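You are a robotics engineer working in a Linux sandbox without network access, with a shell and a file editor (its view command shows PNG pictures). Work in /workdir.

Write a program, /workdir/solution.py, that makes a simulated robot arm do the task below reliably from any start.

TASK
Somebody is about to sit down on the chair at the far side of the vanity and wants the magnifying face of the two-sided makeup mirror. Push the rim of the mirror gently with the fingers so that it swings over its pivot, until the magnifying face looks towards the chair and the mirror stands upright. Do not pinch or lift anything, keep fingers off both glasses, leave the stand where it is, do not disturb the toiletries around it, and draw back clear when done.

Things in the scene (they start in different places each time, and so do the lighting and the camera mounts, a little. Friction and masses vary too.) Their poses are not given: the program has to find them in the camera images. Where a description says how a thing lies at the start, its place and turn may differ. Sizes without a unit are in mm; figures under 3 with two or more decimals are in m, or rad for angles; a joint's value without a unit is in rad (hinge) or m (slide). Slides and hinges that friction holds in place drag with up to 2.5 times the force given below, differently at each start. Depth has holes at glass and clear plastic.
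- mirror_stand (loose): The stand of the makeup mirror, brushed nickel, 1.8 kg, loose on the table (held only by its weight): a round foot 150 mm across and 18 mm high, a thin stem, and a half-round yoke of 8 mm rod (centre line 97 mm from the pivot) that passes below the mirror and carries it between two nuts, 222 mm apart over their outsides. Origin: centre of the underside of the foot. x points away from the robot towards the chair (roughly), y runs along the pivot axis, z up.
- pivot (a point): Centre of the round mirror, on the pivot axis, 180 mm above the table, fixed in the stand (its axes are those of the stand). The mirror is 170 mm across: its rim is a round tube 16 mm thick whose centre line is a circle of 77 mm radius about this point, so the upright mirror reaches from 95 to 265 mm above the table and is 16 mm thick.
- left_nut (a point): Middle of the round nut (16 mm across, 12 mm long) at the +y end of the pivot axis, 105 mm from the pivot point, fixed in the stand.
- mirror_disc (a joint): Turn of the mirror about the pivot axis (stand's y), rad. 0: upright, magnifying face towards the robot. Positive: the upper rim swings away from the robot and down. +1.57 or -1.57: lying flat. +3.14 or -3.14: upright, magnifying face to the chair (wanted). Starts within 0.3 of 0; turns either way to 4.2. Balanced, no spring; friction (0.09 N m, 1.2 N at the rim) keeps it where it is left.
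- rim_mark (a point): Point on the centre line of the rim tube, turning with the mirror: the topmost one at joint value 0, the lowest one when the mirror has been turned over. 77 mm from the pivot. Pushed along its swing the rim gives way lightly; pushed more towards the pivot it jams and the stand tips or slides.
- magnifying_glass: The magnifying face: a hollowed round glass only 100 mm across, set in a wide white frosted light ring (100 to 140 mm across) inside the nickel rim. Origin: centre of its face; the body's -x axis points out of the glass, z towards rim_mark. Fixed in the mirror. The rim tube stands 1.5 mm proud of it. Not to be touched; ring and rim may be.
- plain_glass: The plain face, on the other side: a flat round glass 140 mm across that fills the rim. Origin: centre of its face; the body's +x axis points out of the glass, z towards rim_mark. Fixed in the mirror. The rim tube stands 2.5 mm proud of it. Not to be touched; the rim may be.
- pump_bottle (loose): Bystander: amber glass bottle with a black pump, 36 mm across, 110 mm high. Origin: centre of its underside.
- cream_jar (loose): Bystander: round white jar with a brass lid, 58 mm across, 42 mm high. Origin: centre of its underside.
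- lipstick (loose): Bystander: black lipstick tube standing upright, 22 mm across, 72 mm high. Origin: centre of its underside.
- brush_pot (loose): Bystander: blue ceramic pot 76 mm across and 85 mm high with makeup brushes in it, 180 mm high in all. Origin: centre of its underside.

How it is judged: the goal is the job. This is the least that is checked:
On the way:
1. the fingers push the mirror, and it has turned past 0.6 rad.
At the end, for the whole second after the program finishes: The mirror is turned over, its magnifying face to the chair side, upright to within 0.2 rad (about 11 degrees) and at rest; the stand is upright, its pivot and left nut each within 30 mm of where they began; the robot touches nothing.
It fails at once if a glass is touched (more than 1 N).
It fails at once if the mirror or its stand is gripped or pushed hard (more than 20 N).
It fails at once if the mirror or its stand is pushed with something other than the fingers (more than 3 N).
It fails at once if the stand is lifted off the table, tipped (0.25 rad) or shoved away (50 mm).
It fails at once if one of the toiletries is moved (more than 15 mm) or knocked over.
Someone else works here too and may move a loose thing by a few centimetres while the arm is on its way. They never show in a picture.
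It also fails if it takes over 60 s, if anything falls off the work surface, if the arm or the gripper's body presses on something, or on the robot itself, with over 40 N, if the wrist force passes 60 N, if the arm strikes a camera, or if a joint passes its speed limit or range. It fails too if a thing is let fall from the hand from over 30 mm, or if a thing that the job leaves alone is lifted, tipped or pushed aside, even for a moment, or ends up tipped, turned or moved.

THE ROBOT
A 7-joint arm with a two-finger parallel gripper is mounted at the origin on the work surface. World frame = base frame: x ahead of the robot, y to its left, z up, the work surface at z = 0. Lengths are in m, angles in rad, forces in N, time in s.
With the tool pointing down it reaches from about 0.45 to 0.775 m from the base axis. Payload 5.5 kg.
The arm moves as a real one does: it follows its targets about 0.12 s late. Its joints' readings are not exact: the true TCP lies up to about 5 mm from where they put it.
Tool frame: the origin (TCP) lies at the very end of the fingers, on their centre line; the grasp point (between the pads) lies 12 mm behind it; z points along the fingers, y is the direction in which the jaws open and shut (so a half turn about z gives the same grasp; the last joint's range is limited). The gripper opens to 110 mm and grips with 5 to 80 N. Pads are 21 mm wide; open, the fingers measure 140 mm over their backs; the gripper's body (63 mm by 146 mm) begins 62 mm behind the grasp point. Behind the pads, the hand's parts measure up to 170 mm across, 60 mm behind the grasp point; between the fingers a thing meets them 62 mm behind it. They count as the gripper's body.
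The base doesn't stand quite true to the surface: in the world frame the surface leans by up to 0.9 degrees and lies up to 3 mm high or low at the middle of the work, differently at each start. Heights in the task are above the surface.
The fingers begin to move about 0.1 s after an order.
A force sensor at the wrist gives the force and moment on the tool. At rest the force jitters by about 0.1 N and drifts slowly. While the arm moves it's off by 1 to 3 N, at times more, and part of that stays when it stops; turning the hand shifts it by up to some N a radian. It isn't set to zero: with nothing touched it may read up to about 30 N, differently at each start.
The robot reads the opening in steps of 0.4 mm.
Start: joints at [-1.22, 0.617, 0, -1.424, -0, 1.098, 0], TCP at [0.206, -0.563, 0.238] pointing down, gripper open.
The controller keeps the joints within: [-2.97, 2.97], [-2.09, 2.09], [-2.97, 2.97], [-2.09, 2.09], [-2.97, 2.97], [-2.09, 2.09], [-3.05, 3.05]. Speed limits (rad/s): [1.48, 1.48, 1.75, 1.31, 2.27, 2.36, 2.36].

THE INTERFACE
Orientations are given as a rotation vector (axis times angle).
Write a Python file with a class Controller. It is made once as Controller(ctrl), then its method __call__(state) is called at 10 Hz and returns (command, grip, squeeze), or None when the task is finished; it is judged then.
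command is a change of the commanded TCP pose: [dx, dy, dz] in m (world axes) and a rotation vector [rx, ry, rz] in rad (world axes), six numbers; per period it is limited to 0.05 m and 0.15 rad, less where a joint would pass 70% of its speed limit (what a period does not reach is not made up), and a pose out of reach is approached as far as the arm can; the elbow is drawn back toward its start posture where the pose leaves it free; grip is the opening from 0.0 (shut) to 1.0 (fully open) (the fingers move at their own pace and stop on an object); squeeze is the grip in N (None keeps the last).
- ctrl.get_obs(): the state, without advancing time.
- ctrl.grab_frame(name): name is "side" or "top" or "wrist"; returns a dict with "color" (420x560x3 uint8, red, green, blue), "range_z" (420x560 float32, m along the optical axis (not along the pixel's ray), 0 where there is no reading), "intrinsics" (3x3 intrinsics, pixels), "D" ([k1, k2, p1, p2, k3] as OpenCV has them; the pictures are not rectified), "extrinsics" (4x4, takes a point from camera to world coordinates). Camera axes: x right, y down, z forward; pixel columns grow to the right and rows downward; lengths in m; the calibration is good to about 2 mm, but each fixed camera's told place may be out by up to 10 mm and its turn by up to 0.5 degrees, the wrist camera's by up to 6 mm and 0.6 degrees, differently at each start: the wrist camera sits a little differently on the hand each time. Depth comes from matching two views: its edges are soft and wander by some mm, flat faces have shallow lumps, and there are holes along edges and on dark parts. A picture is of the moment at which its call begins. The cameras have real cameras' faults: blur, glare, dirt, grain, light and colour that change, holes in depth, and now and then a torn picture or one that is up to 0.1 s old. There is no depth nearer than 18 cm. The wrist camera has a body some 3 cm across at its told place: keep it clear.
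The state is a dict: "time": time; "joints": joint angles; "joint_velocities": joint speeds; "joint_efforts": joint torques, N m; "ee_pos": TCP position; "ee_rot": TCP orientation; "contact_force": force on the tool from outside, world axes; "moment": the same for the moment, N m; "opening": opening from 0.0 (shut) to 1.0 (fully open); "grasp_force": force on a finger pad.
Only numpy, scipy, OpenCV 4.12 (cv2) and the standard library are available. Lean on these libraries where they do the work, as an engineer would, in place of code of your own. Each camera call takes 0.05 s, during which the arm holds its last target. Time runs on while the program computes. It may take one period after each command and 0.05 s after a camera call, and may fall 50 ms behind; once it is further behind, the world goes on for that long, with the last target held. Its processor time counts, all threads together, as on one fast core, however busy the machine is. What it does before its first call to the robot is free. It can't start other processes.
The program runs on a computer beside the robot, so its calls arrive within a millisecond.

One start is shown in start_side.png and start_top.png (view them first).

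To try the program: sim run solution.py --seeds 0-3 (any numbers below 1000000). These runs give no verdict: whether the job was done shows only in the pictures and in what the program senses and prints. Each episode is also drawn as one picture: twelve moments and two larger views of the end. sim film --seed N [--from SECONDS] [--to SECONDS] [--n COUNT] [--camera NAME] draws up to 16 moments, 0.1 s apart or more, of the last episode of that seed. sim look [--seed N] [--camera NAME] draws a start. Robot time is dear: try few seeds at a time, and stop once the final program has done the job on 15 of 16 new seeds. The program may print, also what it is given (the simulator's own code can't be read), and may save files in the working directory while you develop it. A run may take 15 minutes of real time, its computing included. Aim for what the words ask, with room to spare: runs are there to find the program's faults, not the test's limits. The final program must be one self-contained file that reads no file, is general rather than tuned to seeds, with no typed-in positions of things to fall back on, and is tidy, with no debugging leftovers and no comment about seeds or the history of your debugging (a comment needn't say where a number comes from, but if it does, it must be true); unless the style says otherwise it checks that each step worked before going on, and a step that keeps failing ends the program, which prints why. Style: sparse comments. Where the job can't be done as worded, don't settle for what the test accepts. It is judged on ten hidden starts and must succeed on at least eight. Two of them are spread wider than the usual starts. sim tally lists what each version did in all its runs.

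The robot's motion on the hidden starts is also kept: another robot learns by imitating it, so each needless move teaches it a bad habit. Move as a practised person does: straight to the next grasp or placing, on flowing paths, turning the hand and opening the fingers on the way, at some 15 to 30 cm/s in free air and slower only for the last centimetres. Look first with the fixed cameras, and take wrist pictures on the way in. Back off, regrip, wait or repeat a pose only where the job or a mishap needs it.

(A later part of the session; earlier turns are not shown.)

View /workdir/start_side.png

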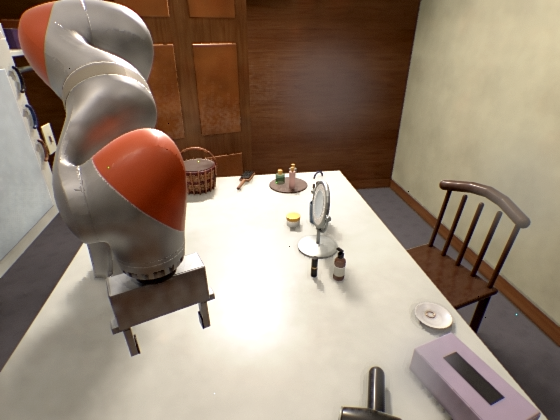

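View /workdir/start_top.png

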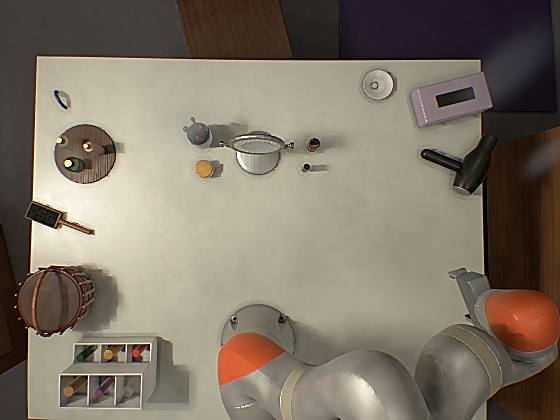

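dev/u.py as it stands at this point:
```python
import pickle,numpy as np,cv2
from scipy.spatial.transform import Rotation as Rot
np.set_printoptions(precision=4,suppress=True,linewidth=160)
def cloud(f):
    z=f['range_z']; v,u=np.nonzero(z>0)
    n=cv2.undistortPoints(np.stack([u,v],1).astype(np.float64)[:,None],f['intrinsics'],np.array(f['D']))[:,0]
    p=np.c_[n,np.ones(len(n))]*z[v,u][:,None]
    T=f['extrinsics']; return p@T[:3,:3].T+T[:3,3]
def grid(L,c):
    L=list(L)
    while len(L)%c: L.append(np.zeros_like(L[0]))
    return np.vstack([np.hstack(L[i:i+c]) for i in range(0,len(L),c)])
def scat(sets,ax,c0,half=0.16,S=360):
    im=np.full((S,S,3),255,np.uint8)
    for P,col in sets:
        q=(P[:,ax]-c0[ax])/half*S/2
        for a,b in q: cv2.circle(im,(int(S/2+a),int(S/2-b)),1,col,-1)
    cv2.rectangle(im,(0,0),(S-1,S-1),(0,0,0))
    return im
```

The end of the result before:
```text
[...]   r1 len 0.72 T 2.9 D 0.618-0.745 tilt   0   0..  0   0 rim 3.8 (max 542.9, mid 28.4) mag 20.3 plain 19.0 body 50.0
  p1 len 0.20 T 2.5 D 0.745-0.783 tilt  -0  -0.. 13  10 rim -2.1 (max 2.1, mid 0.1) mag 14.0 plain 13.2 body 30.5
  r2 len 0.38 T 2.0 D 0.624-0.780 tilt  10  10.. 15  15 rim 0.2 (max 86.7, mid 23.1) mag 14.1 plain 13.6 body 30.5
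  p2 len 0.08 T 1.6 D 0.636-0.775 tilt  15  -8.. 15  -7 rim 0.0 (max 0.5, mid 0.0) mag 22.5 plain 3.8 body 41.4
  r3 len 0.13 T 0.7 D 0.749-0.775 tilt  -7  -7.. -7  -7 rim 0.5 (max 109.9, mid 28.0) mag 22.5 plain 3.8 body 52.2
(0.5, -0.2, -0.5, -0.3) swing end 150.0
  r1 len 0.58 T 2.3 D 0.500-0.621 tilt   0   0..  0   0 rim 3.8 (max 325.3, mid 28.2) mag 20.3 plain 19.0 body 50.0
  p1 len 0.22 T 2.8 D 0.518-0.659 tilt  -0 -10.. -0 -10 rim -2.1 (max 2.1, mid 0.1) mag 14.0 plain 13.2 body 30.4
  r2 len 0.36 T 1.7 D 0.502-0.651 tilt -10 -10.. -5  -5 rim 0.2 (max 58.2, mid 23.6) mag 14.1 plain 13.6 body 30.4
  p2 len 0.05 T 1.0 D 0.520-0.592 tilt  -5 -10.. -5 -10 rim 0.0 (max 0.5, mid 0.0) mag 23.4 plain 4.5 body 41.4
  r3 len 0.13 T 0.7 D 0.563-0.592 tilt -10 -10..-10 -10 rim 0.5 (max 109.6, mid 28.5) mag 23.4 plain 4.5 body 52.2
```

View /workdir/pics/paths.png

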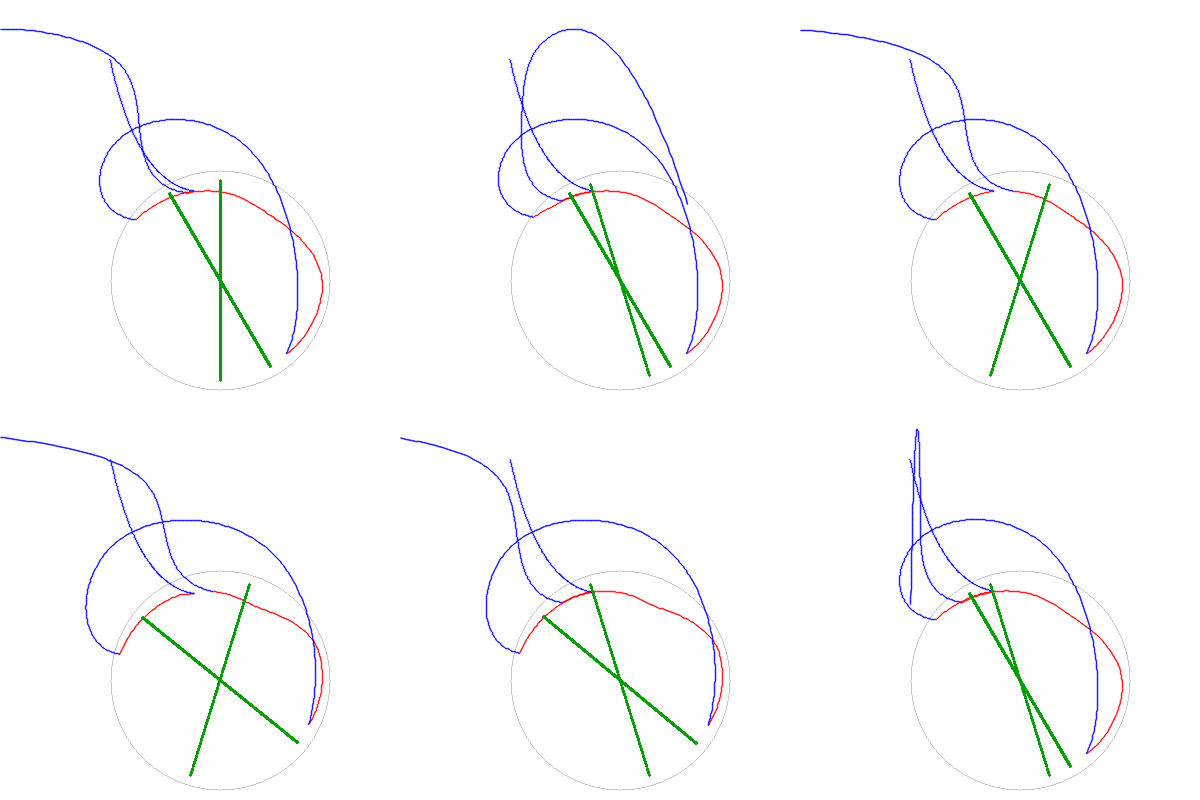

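```bash
cd /workdir; cat > dev/wrap.py <<'E'

import pickle as _pk, time as _t
_Base=Controller
_ff=find_from_wrist
_LOG=dict(t=[],fits=[],frames=[])
def find_from_wrist(frame,guess):
    m=_ff(frame,guess); _LOG['fits'].append((len(_LOG['t']),None if m is None else m.vector()))
    _LOG['frames'].append((dict(frame,color=frame['color'][::2,::2]),guess.vector()))
    return m
class Controller(_Base):
    def __call__(self,state):
        out=_Base.__call__(self,state)
        _LOG['t'].append(dict(st=state,pose=self.pose.copy(),out=out,m=self.tracker.mirror.vector(),sure=self.tracker.sure,rise=self.force_rise(),base=np.median(self.forces,axis=0)))
        if out is None:
            _LOG['off']=self.camera_offset
            name='r_%d_%d'%(_LOG['t'][0]['m'][0]*1e3,_LOG['t'][0]['m'][1]*1e3)
            _pk.dump(_LOG,open('/workdir/data/%s.pkl'%name,'wb'))
            k=1e3*np.array([1,1,1,.0573,.0573]); F=[f for _,f in _LOG['fits']]
            print(name,'off',(self.camera_offset*1e3).round(1),'maxrise %.1f'%max(l['rise'] for l in _LOG['t']),'fits',''.join('.' if f is None else 'o' for f in F))
            np.set_printoptions(suppress=True)
            print('top ',(_LOG['t'][0]['m']*k).round(1))
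            pre=[l['m'] for l in _LOG['t'] if l['m'][4]<1][-1]
            print('pre ',(pre*k).round(1)); print('end ',(_LOG['t'][-1]['m']*k).round(1))
        return out
E
cat > dev/run.sh <<'E'
#!/bin/bash
cd /workdir; cat solution.py dev/wrap.py $2 > dev/logged.py; sim run dev/logged.py --seeds $1
E
cat > dev/show.py <<'E'
from u import *
import sys
L=pickle.load(open('data/%s.pkl'%sys.argv[1],'rb'));F=dict(L['fits']);k=1e3*np.array([1,1,1,.0573,.0573]);pv=None
for i,l in enumerate(L['t']):
    s=l['st'];m=l['m'];A=Rot.from_euler('z',-m[3])
    v=0 if pv is None else np.linalg.norm(s['ee_pos']-pv['ee_pos'])/(s['time']-pv['time']);pv=s
    print('%5.2f'%s['time'],'%-24s'%(A.apply(s['ee_pos']-m[:3])*1e3).round(0),'v%3d'%(v*100),'tilt%4.0f'%np.degrees(l['pose'][4]),'F %-18s'%A.apply(s['contact_force']-l['base']).round(1),int(l['sure']),'' if i not in F else ('miss' if F[i] is None else (F[i]*k).round(1)))
E
chmod +x dev/run.sh; dev/run.sh 0-1
```

```text
seed 0: ran (12.58 s, 0.08 s of it while the program computed)
  peaks (forces smoothed over 0.04 s; joint_speed as a share of its limit): {'wrist_N': 7.1, 'joint_speed': 0.43}
  printed:
    Mirror turned over, -3.0 degrees from upright.
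    r_612_-84 off [-3.6  1.4  3.2] maxrise 5.5 fits oooooooooooooooooooooooooo
    top  [612.1 -84.4 181.3  -0.8 -17.2]
    pre  [604.4 -84.4 179.9  -1.7 -16.1]
    end  [604.3 -82.9 180.1  -1.6 177. ]
seed 1: ran (13.2 s)
  peaks (forces smoothed over 0.04 s; joint_speed as a share of its limit): {'wrist_N': 3.74, 'joint_speed': 0.42}
  printed:
    Mirror turned over, -0.8 degrees from upright.
    r_671_176 off [-2.9 -4.4  2.6] maxrise 4.3 fits oooooooo.ooooooooooooooooooo
    top  [671.5 176.7 172.   22.6   8.5]
    pre  [678.3 159.6 169.7  25.2   9.1]
    end  [680.2 159.  169.6  27.5 179.3]
seed 0 drawn, picture: /workdir/pics/film_13_0.png
seed 1 drawn, picture: /workdir/pics/film_13_1.png
2 run
```

```bash
cd /workdir; python3 dev/show.py r_612_-84; python3 dev/show.py r_671_176
```

View /workdir/pics/film_13_0.png

```text
 0.00 [-399. -485.   56.]      v  0 tilt   0 F [0. 0. 0.]         0 
 0.20 [-399. -484.   57.]      v  0 tilt   0 F [-0.4 -0.1 -0.3]   0 
 0.30 [-397. -481.   59.]      v  4 tilt   0 F [-0.3 -0.8 -0. ]   0 
 0.40 [-392. -475.   65.]      v 10 tilt   0 F [-0.2 -0.4  0.1]   0 
 0.50 [-384. -463.   75.]      v 17 tilt   0 F [ 0.  -0.1 -0. ]   0 
 0.60 [-373. -448.   87.]      v 23 tilt   0 F [-0.   0.1  0.3]   0 
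 0.70 [-359. -429.  101.]      v 26 tilt   0 F [0.2 0.7 0.5]      0 
 0.80 [-345. -409.  115.]      v 27 tilt   0 F [0.2 1.  0. ]      0 
 0.90 [-331. -389.  128.]      v 27 tilt   0 F [0.2 0.  0.3]      0 
 1.00 [-316. -369.  140.]      v 27 tilt   0 F [ 0.4  0.4 -0.1]   0 
 1.10 [-301. -348.  151.]      v 28 tilt   0 F [0.3 0.  0. ]      0 
 1.20 [-286. -326.  160.]      v 27 tilt   0 F [0.6 0.5 0. ]      0 
 1.30 [-271. -304.  169.]      v 27 tilt   0 F [-1.1 -0.1  0.1]   0 
 1.40 [-255. -282.  176.]      v 27 tilt   0 F [-0.3  0.9  0. ]   0 
 1.50 [-239. -260.  182.]      v 27 tilt   0 F [-0.   0.1  0.3]   0 
 1.60 [-223. -238.  187.]      v 27 tilt   0 F [-0.1 -0.   0.3]   0 
 1.70 [-207. -215.  190.]      v 27 tilt   0 F [-0.2 -0.9  0. ]   0 
 1.80 [-191. -192.  192.]      v 27 tilt   0 F [-0.7 -0.7 -0.2]   0 
 1.90 [-175. -169.  192.]      v 27 tilt   0 F [ 0.1 -0.6  0.1]   0 
 2.00 [-159. -147.  191.]      v 27 tilt   0 F [-0.2 -0.3  0.1]   0 
 2.10 [-143. -124.  189.]      v 27 tilt   0 F [-0.3 -0.   0.5]   0 [605.5 -82.4 180.9  -1.8 -16.2]
 2.25 [-115. -102.  184.]      v 21 tilt   0 F [-0.9 -1.8  0.8]   1 [605.1 -82.  180.7  -1.9 -16.1]
 2.40 [-101.  -79.  178.]      v 18 tilt   0 F [ 0.1 -2.1  0. ]   1 [604.7 -82.1 180.6  -1.7 -16. ]
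 2.55 [-92. -57. 167.]         v 16 tilt   0 F [-0.6 -0.   0.5]   1 [604.5 -82.5 180.3  -1.7 -16.1]
 2.70 [-84. -43. 154.]         v 13 tilt   0 F [-0.   0.8  0. ]   1 [604.6 -82.6 180.1  -1.9 -16. ]
 2.85 [-80. -36. 137.]         v 12 tilt   0 F [0.3 0.  1.6]      1 [604.5 -83.  179.9  -1.9 -16. ]
 3.00 [-77. -33. 114.]         v 15 tilt   0 F [-0.5 -0.4  1.4]   1 [604.4 -83.  179.9  -1.7 -16. ]
 3.15 [-73. -30.  91.]         v 15 tilt   0 F [-0.2  0.7 -0.7]   1 [604.4 -84.1 179.9  -1.8 -16.1]
 3.30 [-65. -29.  74.]         v 12 tilt   0 F [-0.7 -0.  -1.3]   1 [604.4 -84.7 179.9  -1.7 -16.1]
 3.45 [-55. -29.  65.]         v  9 tilt   0 F [-0.7  0.2 -1. ]   1 
 3.55 [-46. -30.  62.]         v  8 tilt   0 F [ 1.  -0.4 -2.6]   1 
 3.65 [-39. -30.  63.]         v  7 tilt   0 F [ 0.2  0.1 -1.9]   1 
 3.75 [-32. -30.  65.]         v  7 tilt  -0 F [-3.4  0.8  2.4]   1 
 3.85 [-24. -30.  67.]         v  8 tilt  -0 F [-2.5  0.7  2.4]   1 
 3.95 [-16. -30.  68.]         v  7 tilt  -0 F [-2.4  1.   1. ]   1 
 4.05 [ -8. -30.  68.]         v  7 tilt  -1 F [-2.2  0.9  1.5]   1 
 4.15 [  0. -30.  67.]         v  8 tilt  -1 F [-1.7  0.9  0.7]   1 
 4.25 [  8. -30.  66.]         v  7 tilt  -2 F [-1.4  0.7  2. ]   1 
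 4.35 [ 15. -30.  63.]         v  7 tilt  -2 F [-1.1  0.8  1.9]   1 
 4.45 [ 23. -30.  60.]         v  7 tilt  -3 F [-0.4  1.4  2. ]   1 
 4.55 [ 30. -30.  56.]         v  7 tilt  -3 F [-1.   1.5  0.8]   1 
 4.65 [ 36. -30.  51.]         v  7 tilt  -4 F [-2.9  1.3 -1.4]   1 
 4.75 [ 43. -30.  47.]         v  7 tilt  -4 F [-2.9 -0.4 -0.3]   1 
 4.85 [ 49. -30.  42.]         v  8 tilt  -5 F [-2.4 -0.4 -0.3]   1 
 4.95 [ 55. -30.  37.]         v  7 tilt  -5 F [-2.3  0.2  0. ]   1 
 5.05 [ 61. -30.  32.]         v  8 tilt  -6 F [-1.8 -0.2  0.5]   1 
 5.15 [ 67. -30.  26.]         v  7 tilt  -6 F [-1.8 -0.3  0.6]   1 
 5.25 [ 71. -30.  19.]         v  7 tilt  -7 F [-1.  -1.   1.2]   1 
 5.35 [ 75. -30.  12.]         v  7 tilt  -7 F [-0.9  0.2  1.9]   1 
 5.45 [ 77. -30.   5.]         v  7 tilt  -8 F [-1.2  0.1  1.6]   1 
 5.55 [ 78. -30.  -3.]         v  7 tilt  -8 F [-1.2  0.5  2.4]   1 
 5.65 [ 78. -30. -11.]         v  7 tilt  -9 F [-1.3  0.4  2.4]   1 
 5.75 [ 76. -30. -19.]         v  7 tilt  -9 F [-0.6  0.3  2.4]   1 
 5.85 [ 74. -30. -26.]         v  7 tilt -10 F [-0.3  0.4  2.1]   1 
 5.95 [ 71. -30. -34.]         v  7 tilt -10 F [1.9 0.2 2.1]      1 
 6.05 [ 67. -30. -40.]         v  7 tilt -10 F [0.8 0.3 2.4]      1 
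 6.15 [ 62. -30. -47.]         v  7 tilt -10 F [1.1 0.5 2.7]      1 
 6.25 [ 57. -30. -52.]         v  7 tilt -10 F [0.7 0.1 2. ]      1 
 6.35 [ 53. -30. -55.]         v  4 tilt -10 F [0.7 0.3 2. ]      0 
 6.45 [ 52. -30. -56.]         v  1 tilt -10 F [ 1.4  0.1 -0.5]   0 
 6.55 [ 53. -30. -52.]         v  3 tilt -10 F [-0.2 -0.4 -1.4]   0 
 6.65 [ 56. -30. -42.]         v 10 tilt -10 F [ 1.1 -0.2 -1.7]   0 
 6.75 [ 58. -30. -26.]         v 16 tilt  -9 F [ 0.1  0.  -0. ]   0 
 6.85 [ 59. -30.  -3.]         v 23 tilt  -9 F [1.2 0.  1.4]      0 
 6.95 [ 56. -29.  24.]         v 26 tilt  -8 F [0.1 0.  1.8]      0 
 7.05 [ 50. -28.  51.]         v 27 tilt  -7 F [ 0.5 -0.4  0.9]   0 
 7.15 [ 39. -27.  76.]         v 27 tilt  -7 F [0.3 0.3 1.6]      0 [603.8 -83.7 180.4  -2.1 150.4]
 7.30 [ 23. -25. 100.]         v 19 tilt  -7 F [ 0.3 -0.4 -1. ]   1 [603.6 -83.  180.3  -2.1 150.1]
 7.45 [  5. -22. 113.]         v 14 tilt  -6 F [ 0.1  0.2 -0.5]   1 [603.6 -82.7 180.3  -2.1 150.3]
 7.60 [-12. -18. 120.]         v 12 tilt  -6 F [0.3 0.  0. ]      1 [603.6 -83.2 180.2  -2.1 150.5]
 7.75 [-30. -14. 123.]         v 11 tilt  -6 F [-0.3 -0.   0.7]   1 [603.5 -83.2 180.2  -2.1 150.4]
 7.90 [-46. -11. 122.]         v 11 tilt  -6 F [-0.   0.5  1.3]   1 [603.6 -83.2 180.   -2.2 150.5]
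 8.05 [-63.  -8. 117.]         v 11 tilt  -6 F [-0.1  0.   0.4]   1 [603.5 -83.  179.9  -2.1 150.4]
 8.20 [-77.  -5. 107.]         v 11 tilt  -5 F [-1.1 -0.   1.1]   1 [603.3 -83.4 179.9  -2.2 150.3]
 8.35 [-87.  -2.  93.]         v 11 tilt  -5 F [-1.6 -0.7  1. ]   1 [602.9 -83.5 179.8  -2.2 149.7]
 8.50 [-90.   0.  77.]         v 10 tilt  -4 F [-0.7  0.3  0. ]   1 [602.4 -84.9 179.7  -1.9 149.1]
 8.65 [-88.   1.  63.]         v  9 tilt  -4 F [-0.6 -0.7 -0.9]   1 [602.2 -84.2 179.8  -2.  148.8]
 8.80 [-80.   0.  52.]         v  8 tilt  -4 F [-0.4  0.2 -1.6]   1 
 8.90 [-72.   0.  48.]         v  8 tilt  -5 F [ 0.4 -0.4 -2.5]   1 
 9.00 [-66.   0.  47.]         v  6 tilt  -5 F [ 0.4 -0.4 -1.8]   1 
 9.10 [-61.   0.  49.]         v  5 tilt  -6 F [ 0.2  0.  -1.6]   1 
 9.20 [-57.   0.  52.]         v  5 tilt  -6 F [ 0.4 -0.4 -1.4]   1 
 9.30 [-53.   0.  55.]         v  4 tilt  -7 F [-2.  -0.  -2.3]   1 
 9.40 [-49.  -0.  58.]         v  4 tilt  -8 F [-3.   0.2 -0.4]   1 
 9.50 [-45.   0.  60.]         v  4 tilt  -8 F [-3.4  0.7  0.7]   1 
 9.60 [-40.   0.  62.]         v  4 tilt  -9 F [-3.2  0.7  3. ]   1 
 9.70 [-36.   0.  64.]         v  5 tilt  -9 F [-3.7  1.5  3.7]   1 
 9.80 [-31.   0.  66.]         v  5 tilt -10 F [-3.   1.7  3.7]   1 
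 9.90 [-26.   0.  67.]         v  4 tilt -10 F [-3.2  1.7  2.6]   1 
10.00 [-22.   0.  68.]         v  3 tilt -10 F [-1.8  1.5  2.5]   0 
10.10 [-22.   0.  68.]         v  0 tilt -10 F [ 1.3  0.3 -1.3]   0 
10.20 [-25.   0.  70.]         v  3 tilt -10 F [ 1.4  0.1 -2.2]   0 
10.30 [-34.   0.  74.]         v 10 tilt -10 F [ 1.6 -0.2 -2.2]   0 
10.40 [-47.   0.  85.]         v 16 tilt -10 F [ 0.5  0.4 -2.8]   0 [603.1 -84.1 180.   -1.7 176.2]
10.55 [-63.  -0. 106.]         v 17 tilt -10 F [ 1.3  0.  -3.5]   1 [603.3 -83.8 180.1  -1.7 176.4]
10.70 [-74.  -0. 130.]         v 17 tilt -10 F [ 1.2 -0.2 -2. ]   1 [603.8 -83.7 180.1  -1.7 177. ]
10.85 [-81.  -1. 149.]         v 13 tilt -10 F [ 0.2 -0.3 -2.4]   1 [604.1 -83.4 180.1  -1.6 177.4]
11.00 [-85.  -1. 162.]         v  8 tilt -10 F [ 0.6 -0.  -1.8]   1 [604.4 -82.7 180.1  -1.6 177. ]
11.15 [-86.  -1. 168.]         v  4 tilt -10 F [ 0.1  0.  -1.1]   1 [604.1 -83.  180.1  -1.6 177.1]
 0.00 [-714. -505.   65.]      v  0 tilt  -0 F [0. 0. 0.]         0 
 0.20 [-713. -504.   66.]      v  0 tilt  -0 F [-0.2 -0.2 -0.2]   0 
 0.30 [-710. -502.   67.]      v  4 tilt  -0 F [-0.5 -0.2 -0.1]   0 
 0.40 [-703. -497.   72.]      v 10 tilt  -0 F [-0.3 -0.4  0.2]   0 
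 0.50 [-690. -488.   79.]      v 16 tilt  -0 F [-0.3  0.1  0. ]   0 
 0.60 [-673. -475.   88.]      v 23 tilt  -0 F [0.3 0.  0. ]      0 
 0.70 [-652. -461.   98.]      v 26 tilt  -0 F [ 0.8  0.  -0.5]   0 
 0.80 [-631. -446.  108.]      v 27 tilt  -0 F [ 0.1 -0.1  0.2]   0 
 0.90 [-610. -431.  118.]      v 27 tilt  -0 F [0.5 0.6 0.2]      0 
 1.00 [-588. -416.  127.]      v 27 tilt  -0 F [0.  0.  0.8]      0 
 1.10 [-567. -400.  136.]      v 27 tilt  -0 F [-0.5  0.6 -0.2]   0 
 1.20 [-545. -384.  144.]      v 28 tilt  -0 F [ 0.1  0.  -0.4]   0 
 1.30 [-523. -369.  151.]      v 27 tilt  -0 F [-0.2  0.1  1.1]   0 
 1.40 [-501. -353.  158.]      v 27 tilt  -0 F [ 0.8 -0.  -0.1]   0 
 1.50 [-479. -337.  164.]      v 27 tilt  -0 F [ 0.1  0.  -0. ]   0 
 1.60 [-456. -321.  170.]      v 27 tilt  -0 F [ 0.1  1.3 -0.5]   0 
 1.70 [-434. -305.  175.]      v 27 tilt  -0 F [-0.3 -0.2  0. ]   0 
 1.80 [-412. -289.  179.]      v 27 tilt  -0 F [0.3 0.6 1.2]      0 
 1.90 [-389. -273.  183.]      v 27 tilt  -0 F [ 0.9 -0.4  1. ]   0 
 2.00 [-366. -257.  186.]      v 27 tilt  -0 F [ 0.6 -0.3  0. ]   0 
 2.10 [-344. -241.  189.]      v 27 tilt  -0 F [0.  0.1 0. ]      0 
 2.20 [-321. -224.  191.]      v 27 tilt  -0 F [ 0.7  0.2 -0.8]   0 
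 2.30 [-298. -208.  192.]      v 27 tilt  -0 F [0.5 0.1 0.2]      0 
 2.40 [-276. -192.  193.]      v 27 tilt  -0 F [-0.2 -0.5  0.9]   0 
 2.50 [-253. -176.  193.]      v 27 tilt  -0 F [0.1 0.3 0. ]      0 
 2.60 [-230. -159.  192.]      v 27 tilt  -0 F [-0.7  0.5  0.1]   0 
 2.70 [-207. -143.  191.]      v 27 tilt  -0 F [-0.5 -0.5  0.4]   0 
 2.80 [-185. -127.  189.]      v 27 tilt  -0 F [-0.1  0.1  0.3]   0 
 2.90 [-162. -111.  186.]      v 27 tilt  -0 F [-0.2  0.2 -0.2]   0 [679.2 161.4 169.1  25.4   9.5]
 3.05 [-140.  -68.  185.]      v 21 tilt  -0 F [-1.8 -1.6 -0.4]   1 [678.7 161.2 168.9  25.3   8.8]
 3.20 [-116.  -54.  180.]      v 18 tilt  -0 F [-0.8  0.4  0. ]   1 [679.  160.2 168.9  25.4   8.7]
 3.35 [-93. -48. 170.]         v 16 tilt  -0 F [-1.  -0.5  0.5]   1 [678.8 160.  169.1  25.4   8.9]
 3.50 [-74. -44. 158.]         v 15 tilt  -0 F [ 0.9 -0.4  0.1]   1 [678.9 159.8 169.2  25.1   8.8]
 3.65 [-62. -38. 144.]         v 12 tilt  -0 F [1.2 0.1 0.6]      1 [678.6 159.8 169.5  25.2   8.8]
 3.80 [-55. -34. 126.]         v 12 tilt  -0 F [0.6 0.1 1.6]      1 [678.3 159.7 169.5  25.2   8.9]
 3.95 [-50. -31. 104.]         v 15 tilt  -0 F [-1.2  0.6 -0.9]   1 [678.3 159.4 169.9  25.2   9.4]
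 4.10 [-42. -30.  86.]         v 12 tilt  -0 F [-1.2  0.6 -0.8]   1 miss
 4.25 [-31. -30.  75.]         v 10 tilt  -0 F [-1.4 -0.  -0.9]   1 
 4.35 [-21. -30.  71.]         v 11 tilt  -0 F [ 0.6  0.4 -1.3]   1 
 4.45 [-12. -30.  69.]         v  9 tilt  -1 F [ 0.2  0.2 -0.8]   1 
 4.55 [ -3. -30.  68.]         v  8 tilt  -1 F [-1.9  0.7  1.9]   1 
 4.65 [  5. -30.  67.]         v  8 tilt  -1 F [-2.1  0.4  0.9]   1 
 4.75 [ 12. -30.  64.]         v  8 tilt  -2 F [-2.   1.4  0.6]   1 
 4.85 [ 20. -30.  61.]         v  7 tilt  -2 F [-2.3  1.4 -0. ]   1 
 4.95 [ 27. -30.  58.]         v  7 tilt  -3 F [-2.8  0.7 -0.1]   1 
 5.05 [ 33. -30.  53.]         v  7 tilt  -2 F [-3.8  1.3 -0.9]   1 
 5.15 [ 40. -30.  49.]         v  7 tilt  -1 F [-3.   1.   0.1]   1 
 5.25 [ 47. -30.  44.]         v  8 tilt  -1 F [-3.4  1.3 -0.8]   1 
 5.35 [ 53. -30.  40.]         v  7 tilt  -0 F [-3.1 -0.1  0.5]   1 
 5.45 [ 60. -30.  35.]         v  7 tilt   0 F [-2.6  0.2  0.6]   1 
 5.55 [ 66. -30.  30.]         v  7 tilt   0 F [-1.6  0.1  1.2]   1 
 5.65 [ 71. -30.  24.]         v  7 tilt   1 F [-1.3  0.3  0.7]   1 
 5.75 [ 75. -30.  17.]         v  7 tilt   1 F [-1.1  0.8  1.3]   1 
 5.85 [ 77. -30.  10.]         v  7 tilt   0 F [-1.8  0.4  1.9]   1 
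 5.95 [ 79. -30.   2.]         v  7 tilt   0 F [-1.9  0.7  1.8]   1 
 6.05 [ 78. -30.  -6.]         v  7 tilt  -0 F [-1.2 -0.1  2.7]   1 
 6.15 [ 77. -30. -14.]         v  7 tilt  -1 F [-0.9  0.3  2.6]   1 
 6.25 [ 75. -30. -22.]         v  7 tilt  -2 F [-0.6  0.6  3.1]   1 
 6.35 [ 72. -30. -29.]         v  7 tilt  -3 F [-0.4 -0.   2.1]   1 
 6.45 [ 69. -30. -36.]         v  7 tilt  -4 F [ 0.8 -0.3  2.1]   1 
 6.55 [ 64. -30. -42.]         v  7 tilt  -4 F [1.2 0.4 2.4]      1 
 6.65 [ 60. -30. -48.]         v  6 tilt  -4 F [ 1.1 -0.1  0.8]   0 
 6.75 [ 58. -30. -49.]         v  2 tilt  -3 F [ 1.8 -0.6 -0.1]   0 
 6.85 [ 59. -30. -46.]         v  3 tilt  -2 F [ 0.2  0.4 -2.2]   0 
 6.95 [ 61. -30. -37.]         v  9 tilt  -1 F [ 0.1  0.2 -1.5]   0 
 7.05 [ 63. -30. -20.]         v 16 tilt  -1 F [ 1.  -0.6 -0.7]   0 
 7.15 [ 64. -30.   3.]         v 23 tilt  -2 F [0.5 1.  0.6]      0 
 7.25 [ 60. -29.  30.]         v 26 tilt  -3 F [-0.1 -0.3  1.1]   0 
 7.35 [ 53. -28.  56.]         v 26 tilt  -2 F [-1.  -0.1  1.9]   0 
 7.45 [ 44. -27.  78.]         v 23 tilt  -2 F [0.8 0.1 2.5]      0 [679.6 159.7 170.6  27.2 148.1]
 7.60 [ 29. -25.  95.]         v 15 tilt  -4 F [ 0.5 -0.3 -0.3]   1 [679.7 159.3 170.4  27.2 148. ]
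 7.75 [ 17. -23. 107.]         v 10 tilt  -4 F [-0.8 -0.4  0. ]   1 [679.6 159.  170.2  27.2 148. ]
 7.90 [  5. -21. 114.]         v  9 tilt  -3 F [ 0.5 -0.2 -0.4]   1 [679.7 159.1 170.1  27.3 148. ]
 8.05 [ -8. -19. 120.]         v  9 tilt  -3 F [ 0.   0.6 -0.2]   1 [680.  159.  170.   27.2 148. ]
 8.20 [-21. -16. 123.]         v  9 tilt  -3 F [0.6 0.4 0. ]      1 [679.5 159.7 170.   27.2 148.3]
 8.35 [-34. -14. 123.]         v  9 tilt  -4 F [-0.1 -0.2  0.6]   1 [679.9 159.5 169.8  27.3 148.4]
 8.50 [-48. -11. 122.]         v  9 tilt  -4 F [ 0.1 -0.1  0.7]   1 [680.1 159.1 169.8  27.1 148.4]
 8.65 [-62.  -8. 118.]         v  9 tilt  -3 F [0.  0.  0.7]      1 [680.  159.3 169.8  27.3 148.5]
 8.80 [-75.  -5. 109.]         v 10 tilt  -3 F [-0.2 -0.3  1.2]   1 [680.5 159.3 169.8  27.2 148. ]
 8.95 [-86.  -3.  96.]         v 11 tilt  -3 F [-1.   0.4  0.7]   1 [680.5 158.8 169.9  27.2 147.3]
 9.10 [-92.  -1.  80.]         v 11 tilt  -2 F [-1.7  0.2  0. ]   1 [680.3 158.  170.   27.2 146.7]
 9.25 [-91.   0.  64.]         v 10 tilt  -1 F [-0.5  0.1 -0.3]   1 [679.8 158.4 170.3  27.2 146.4]
 9.40 [-85.  -0.  52.]         v  9 tilt  -1 F [-1.4  0.3 -1.6]   1 
 9.50 [-77.  -0.  46.]         v 10 tilt  -2 F [-0.3  0.1 -2.5]   1 
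 9.60 [-70.  -0.  44.]         v  7 tilt  -3 F [ 0.4  0.4 -2.4]   1 
 9.70 [-65.  -0.  46.]         v  5 tilt  -4 F [ 0.2 -0.  -1.5]   1 
 9.80 [-61.  -0.  49.]         v  5 tilt  -5 F [-0.5 -0.2 -1. ]   1 
 9.90 [-57.  -0.  52.]         v  4 tilt  -5 F [-2.6  0.3 -2.2]   1 
10.00 [-53.  -0.  55.]         v  4 tilt  -6 F [-2.5  0.4 -1.4]   1 
10.10 [-49.  -0.  57.]         v  5 tilt  -7 F [-2.4  0.6 -1.2]   1 
10.20 [-45.  -0.  60.]         v  5 tilt  -8 F [-2.3  1.  -0.7]   1 
10.30 [-40.   0.  62.]         v  5 tilt  -8 F [-2.   0.8 -1.4]   1 
10.40 [-36.   0.  64.]         v  4 tilt  -9 F [-2.   1.6 -1.8]   1 
10.50 [-31.   0.  66.]         v  4 tilt -10 F [-1.7  1.7 -2.3]   1 
10.60 [-26.   0.  67.]         v  4 tilt -10 F [-1.3  0.9 -2.8]   1 
10.70 [-22.   0.  68.]         v  3 tilt -10 F [-1.3  0.9 -1.2]   0 
10.80 [-21.   0.  68.]         v  0 tilt -10 F [ 0.9  0.1 -1.9]   0 
10.90 [-25.   0.  70.]         v  3 tilt -10 F [ 1.5  0.2 -2. ]   0 
11.00 [-34.  -0.  74.]         v  9 tilt -10 F [ 0.8 -0.5 -3. ]   0 
11.10 [-47.  -0.  85.]         v 16 tilt -10 F [ 0.1  0.1 -3.4]   0 [678.9 158.1 170.4  27.4 178.1]
11.25 [-62.  -0. 106.]         v 17 tilt -10 F [ 1.1  0.1 -4.2]   1 [679.3 158.3 170.2  27.4 178.4]
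11.40 [-73.  -0. 130.]         v 17 tilt -10 F [ 0.3 -0.3 -4. ]   1 [679.8 159.  170.   27.6 179.2]
11.55 [-80.  -0. 150.]         v 13 tilt -10 F [-0.  -0.1 -2. ]   1 [680.4 159.1 169.7  27.6 179. ]
11.70 [-83.  -0. 163.]         v  9 tilt -10 F [-0.3  0.1 -2.1]   1 [680.2 159.  169.6  27.3 179.2]
11.85 [-85.  -0. 169.]         v  4 tilt -10 F [-0.3 -0.2 -0.8]   1 [680.1 159.1 169.5  27.6 179.3]
```

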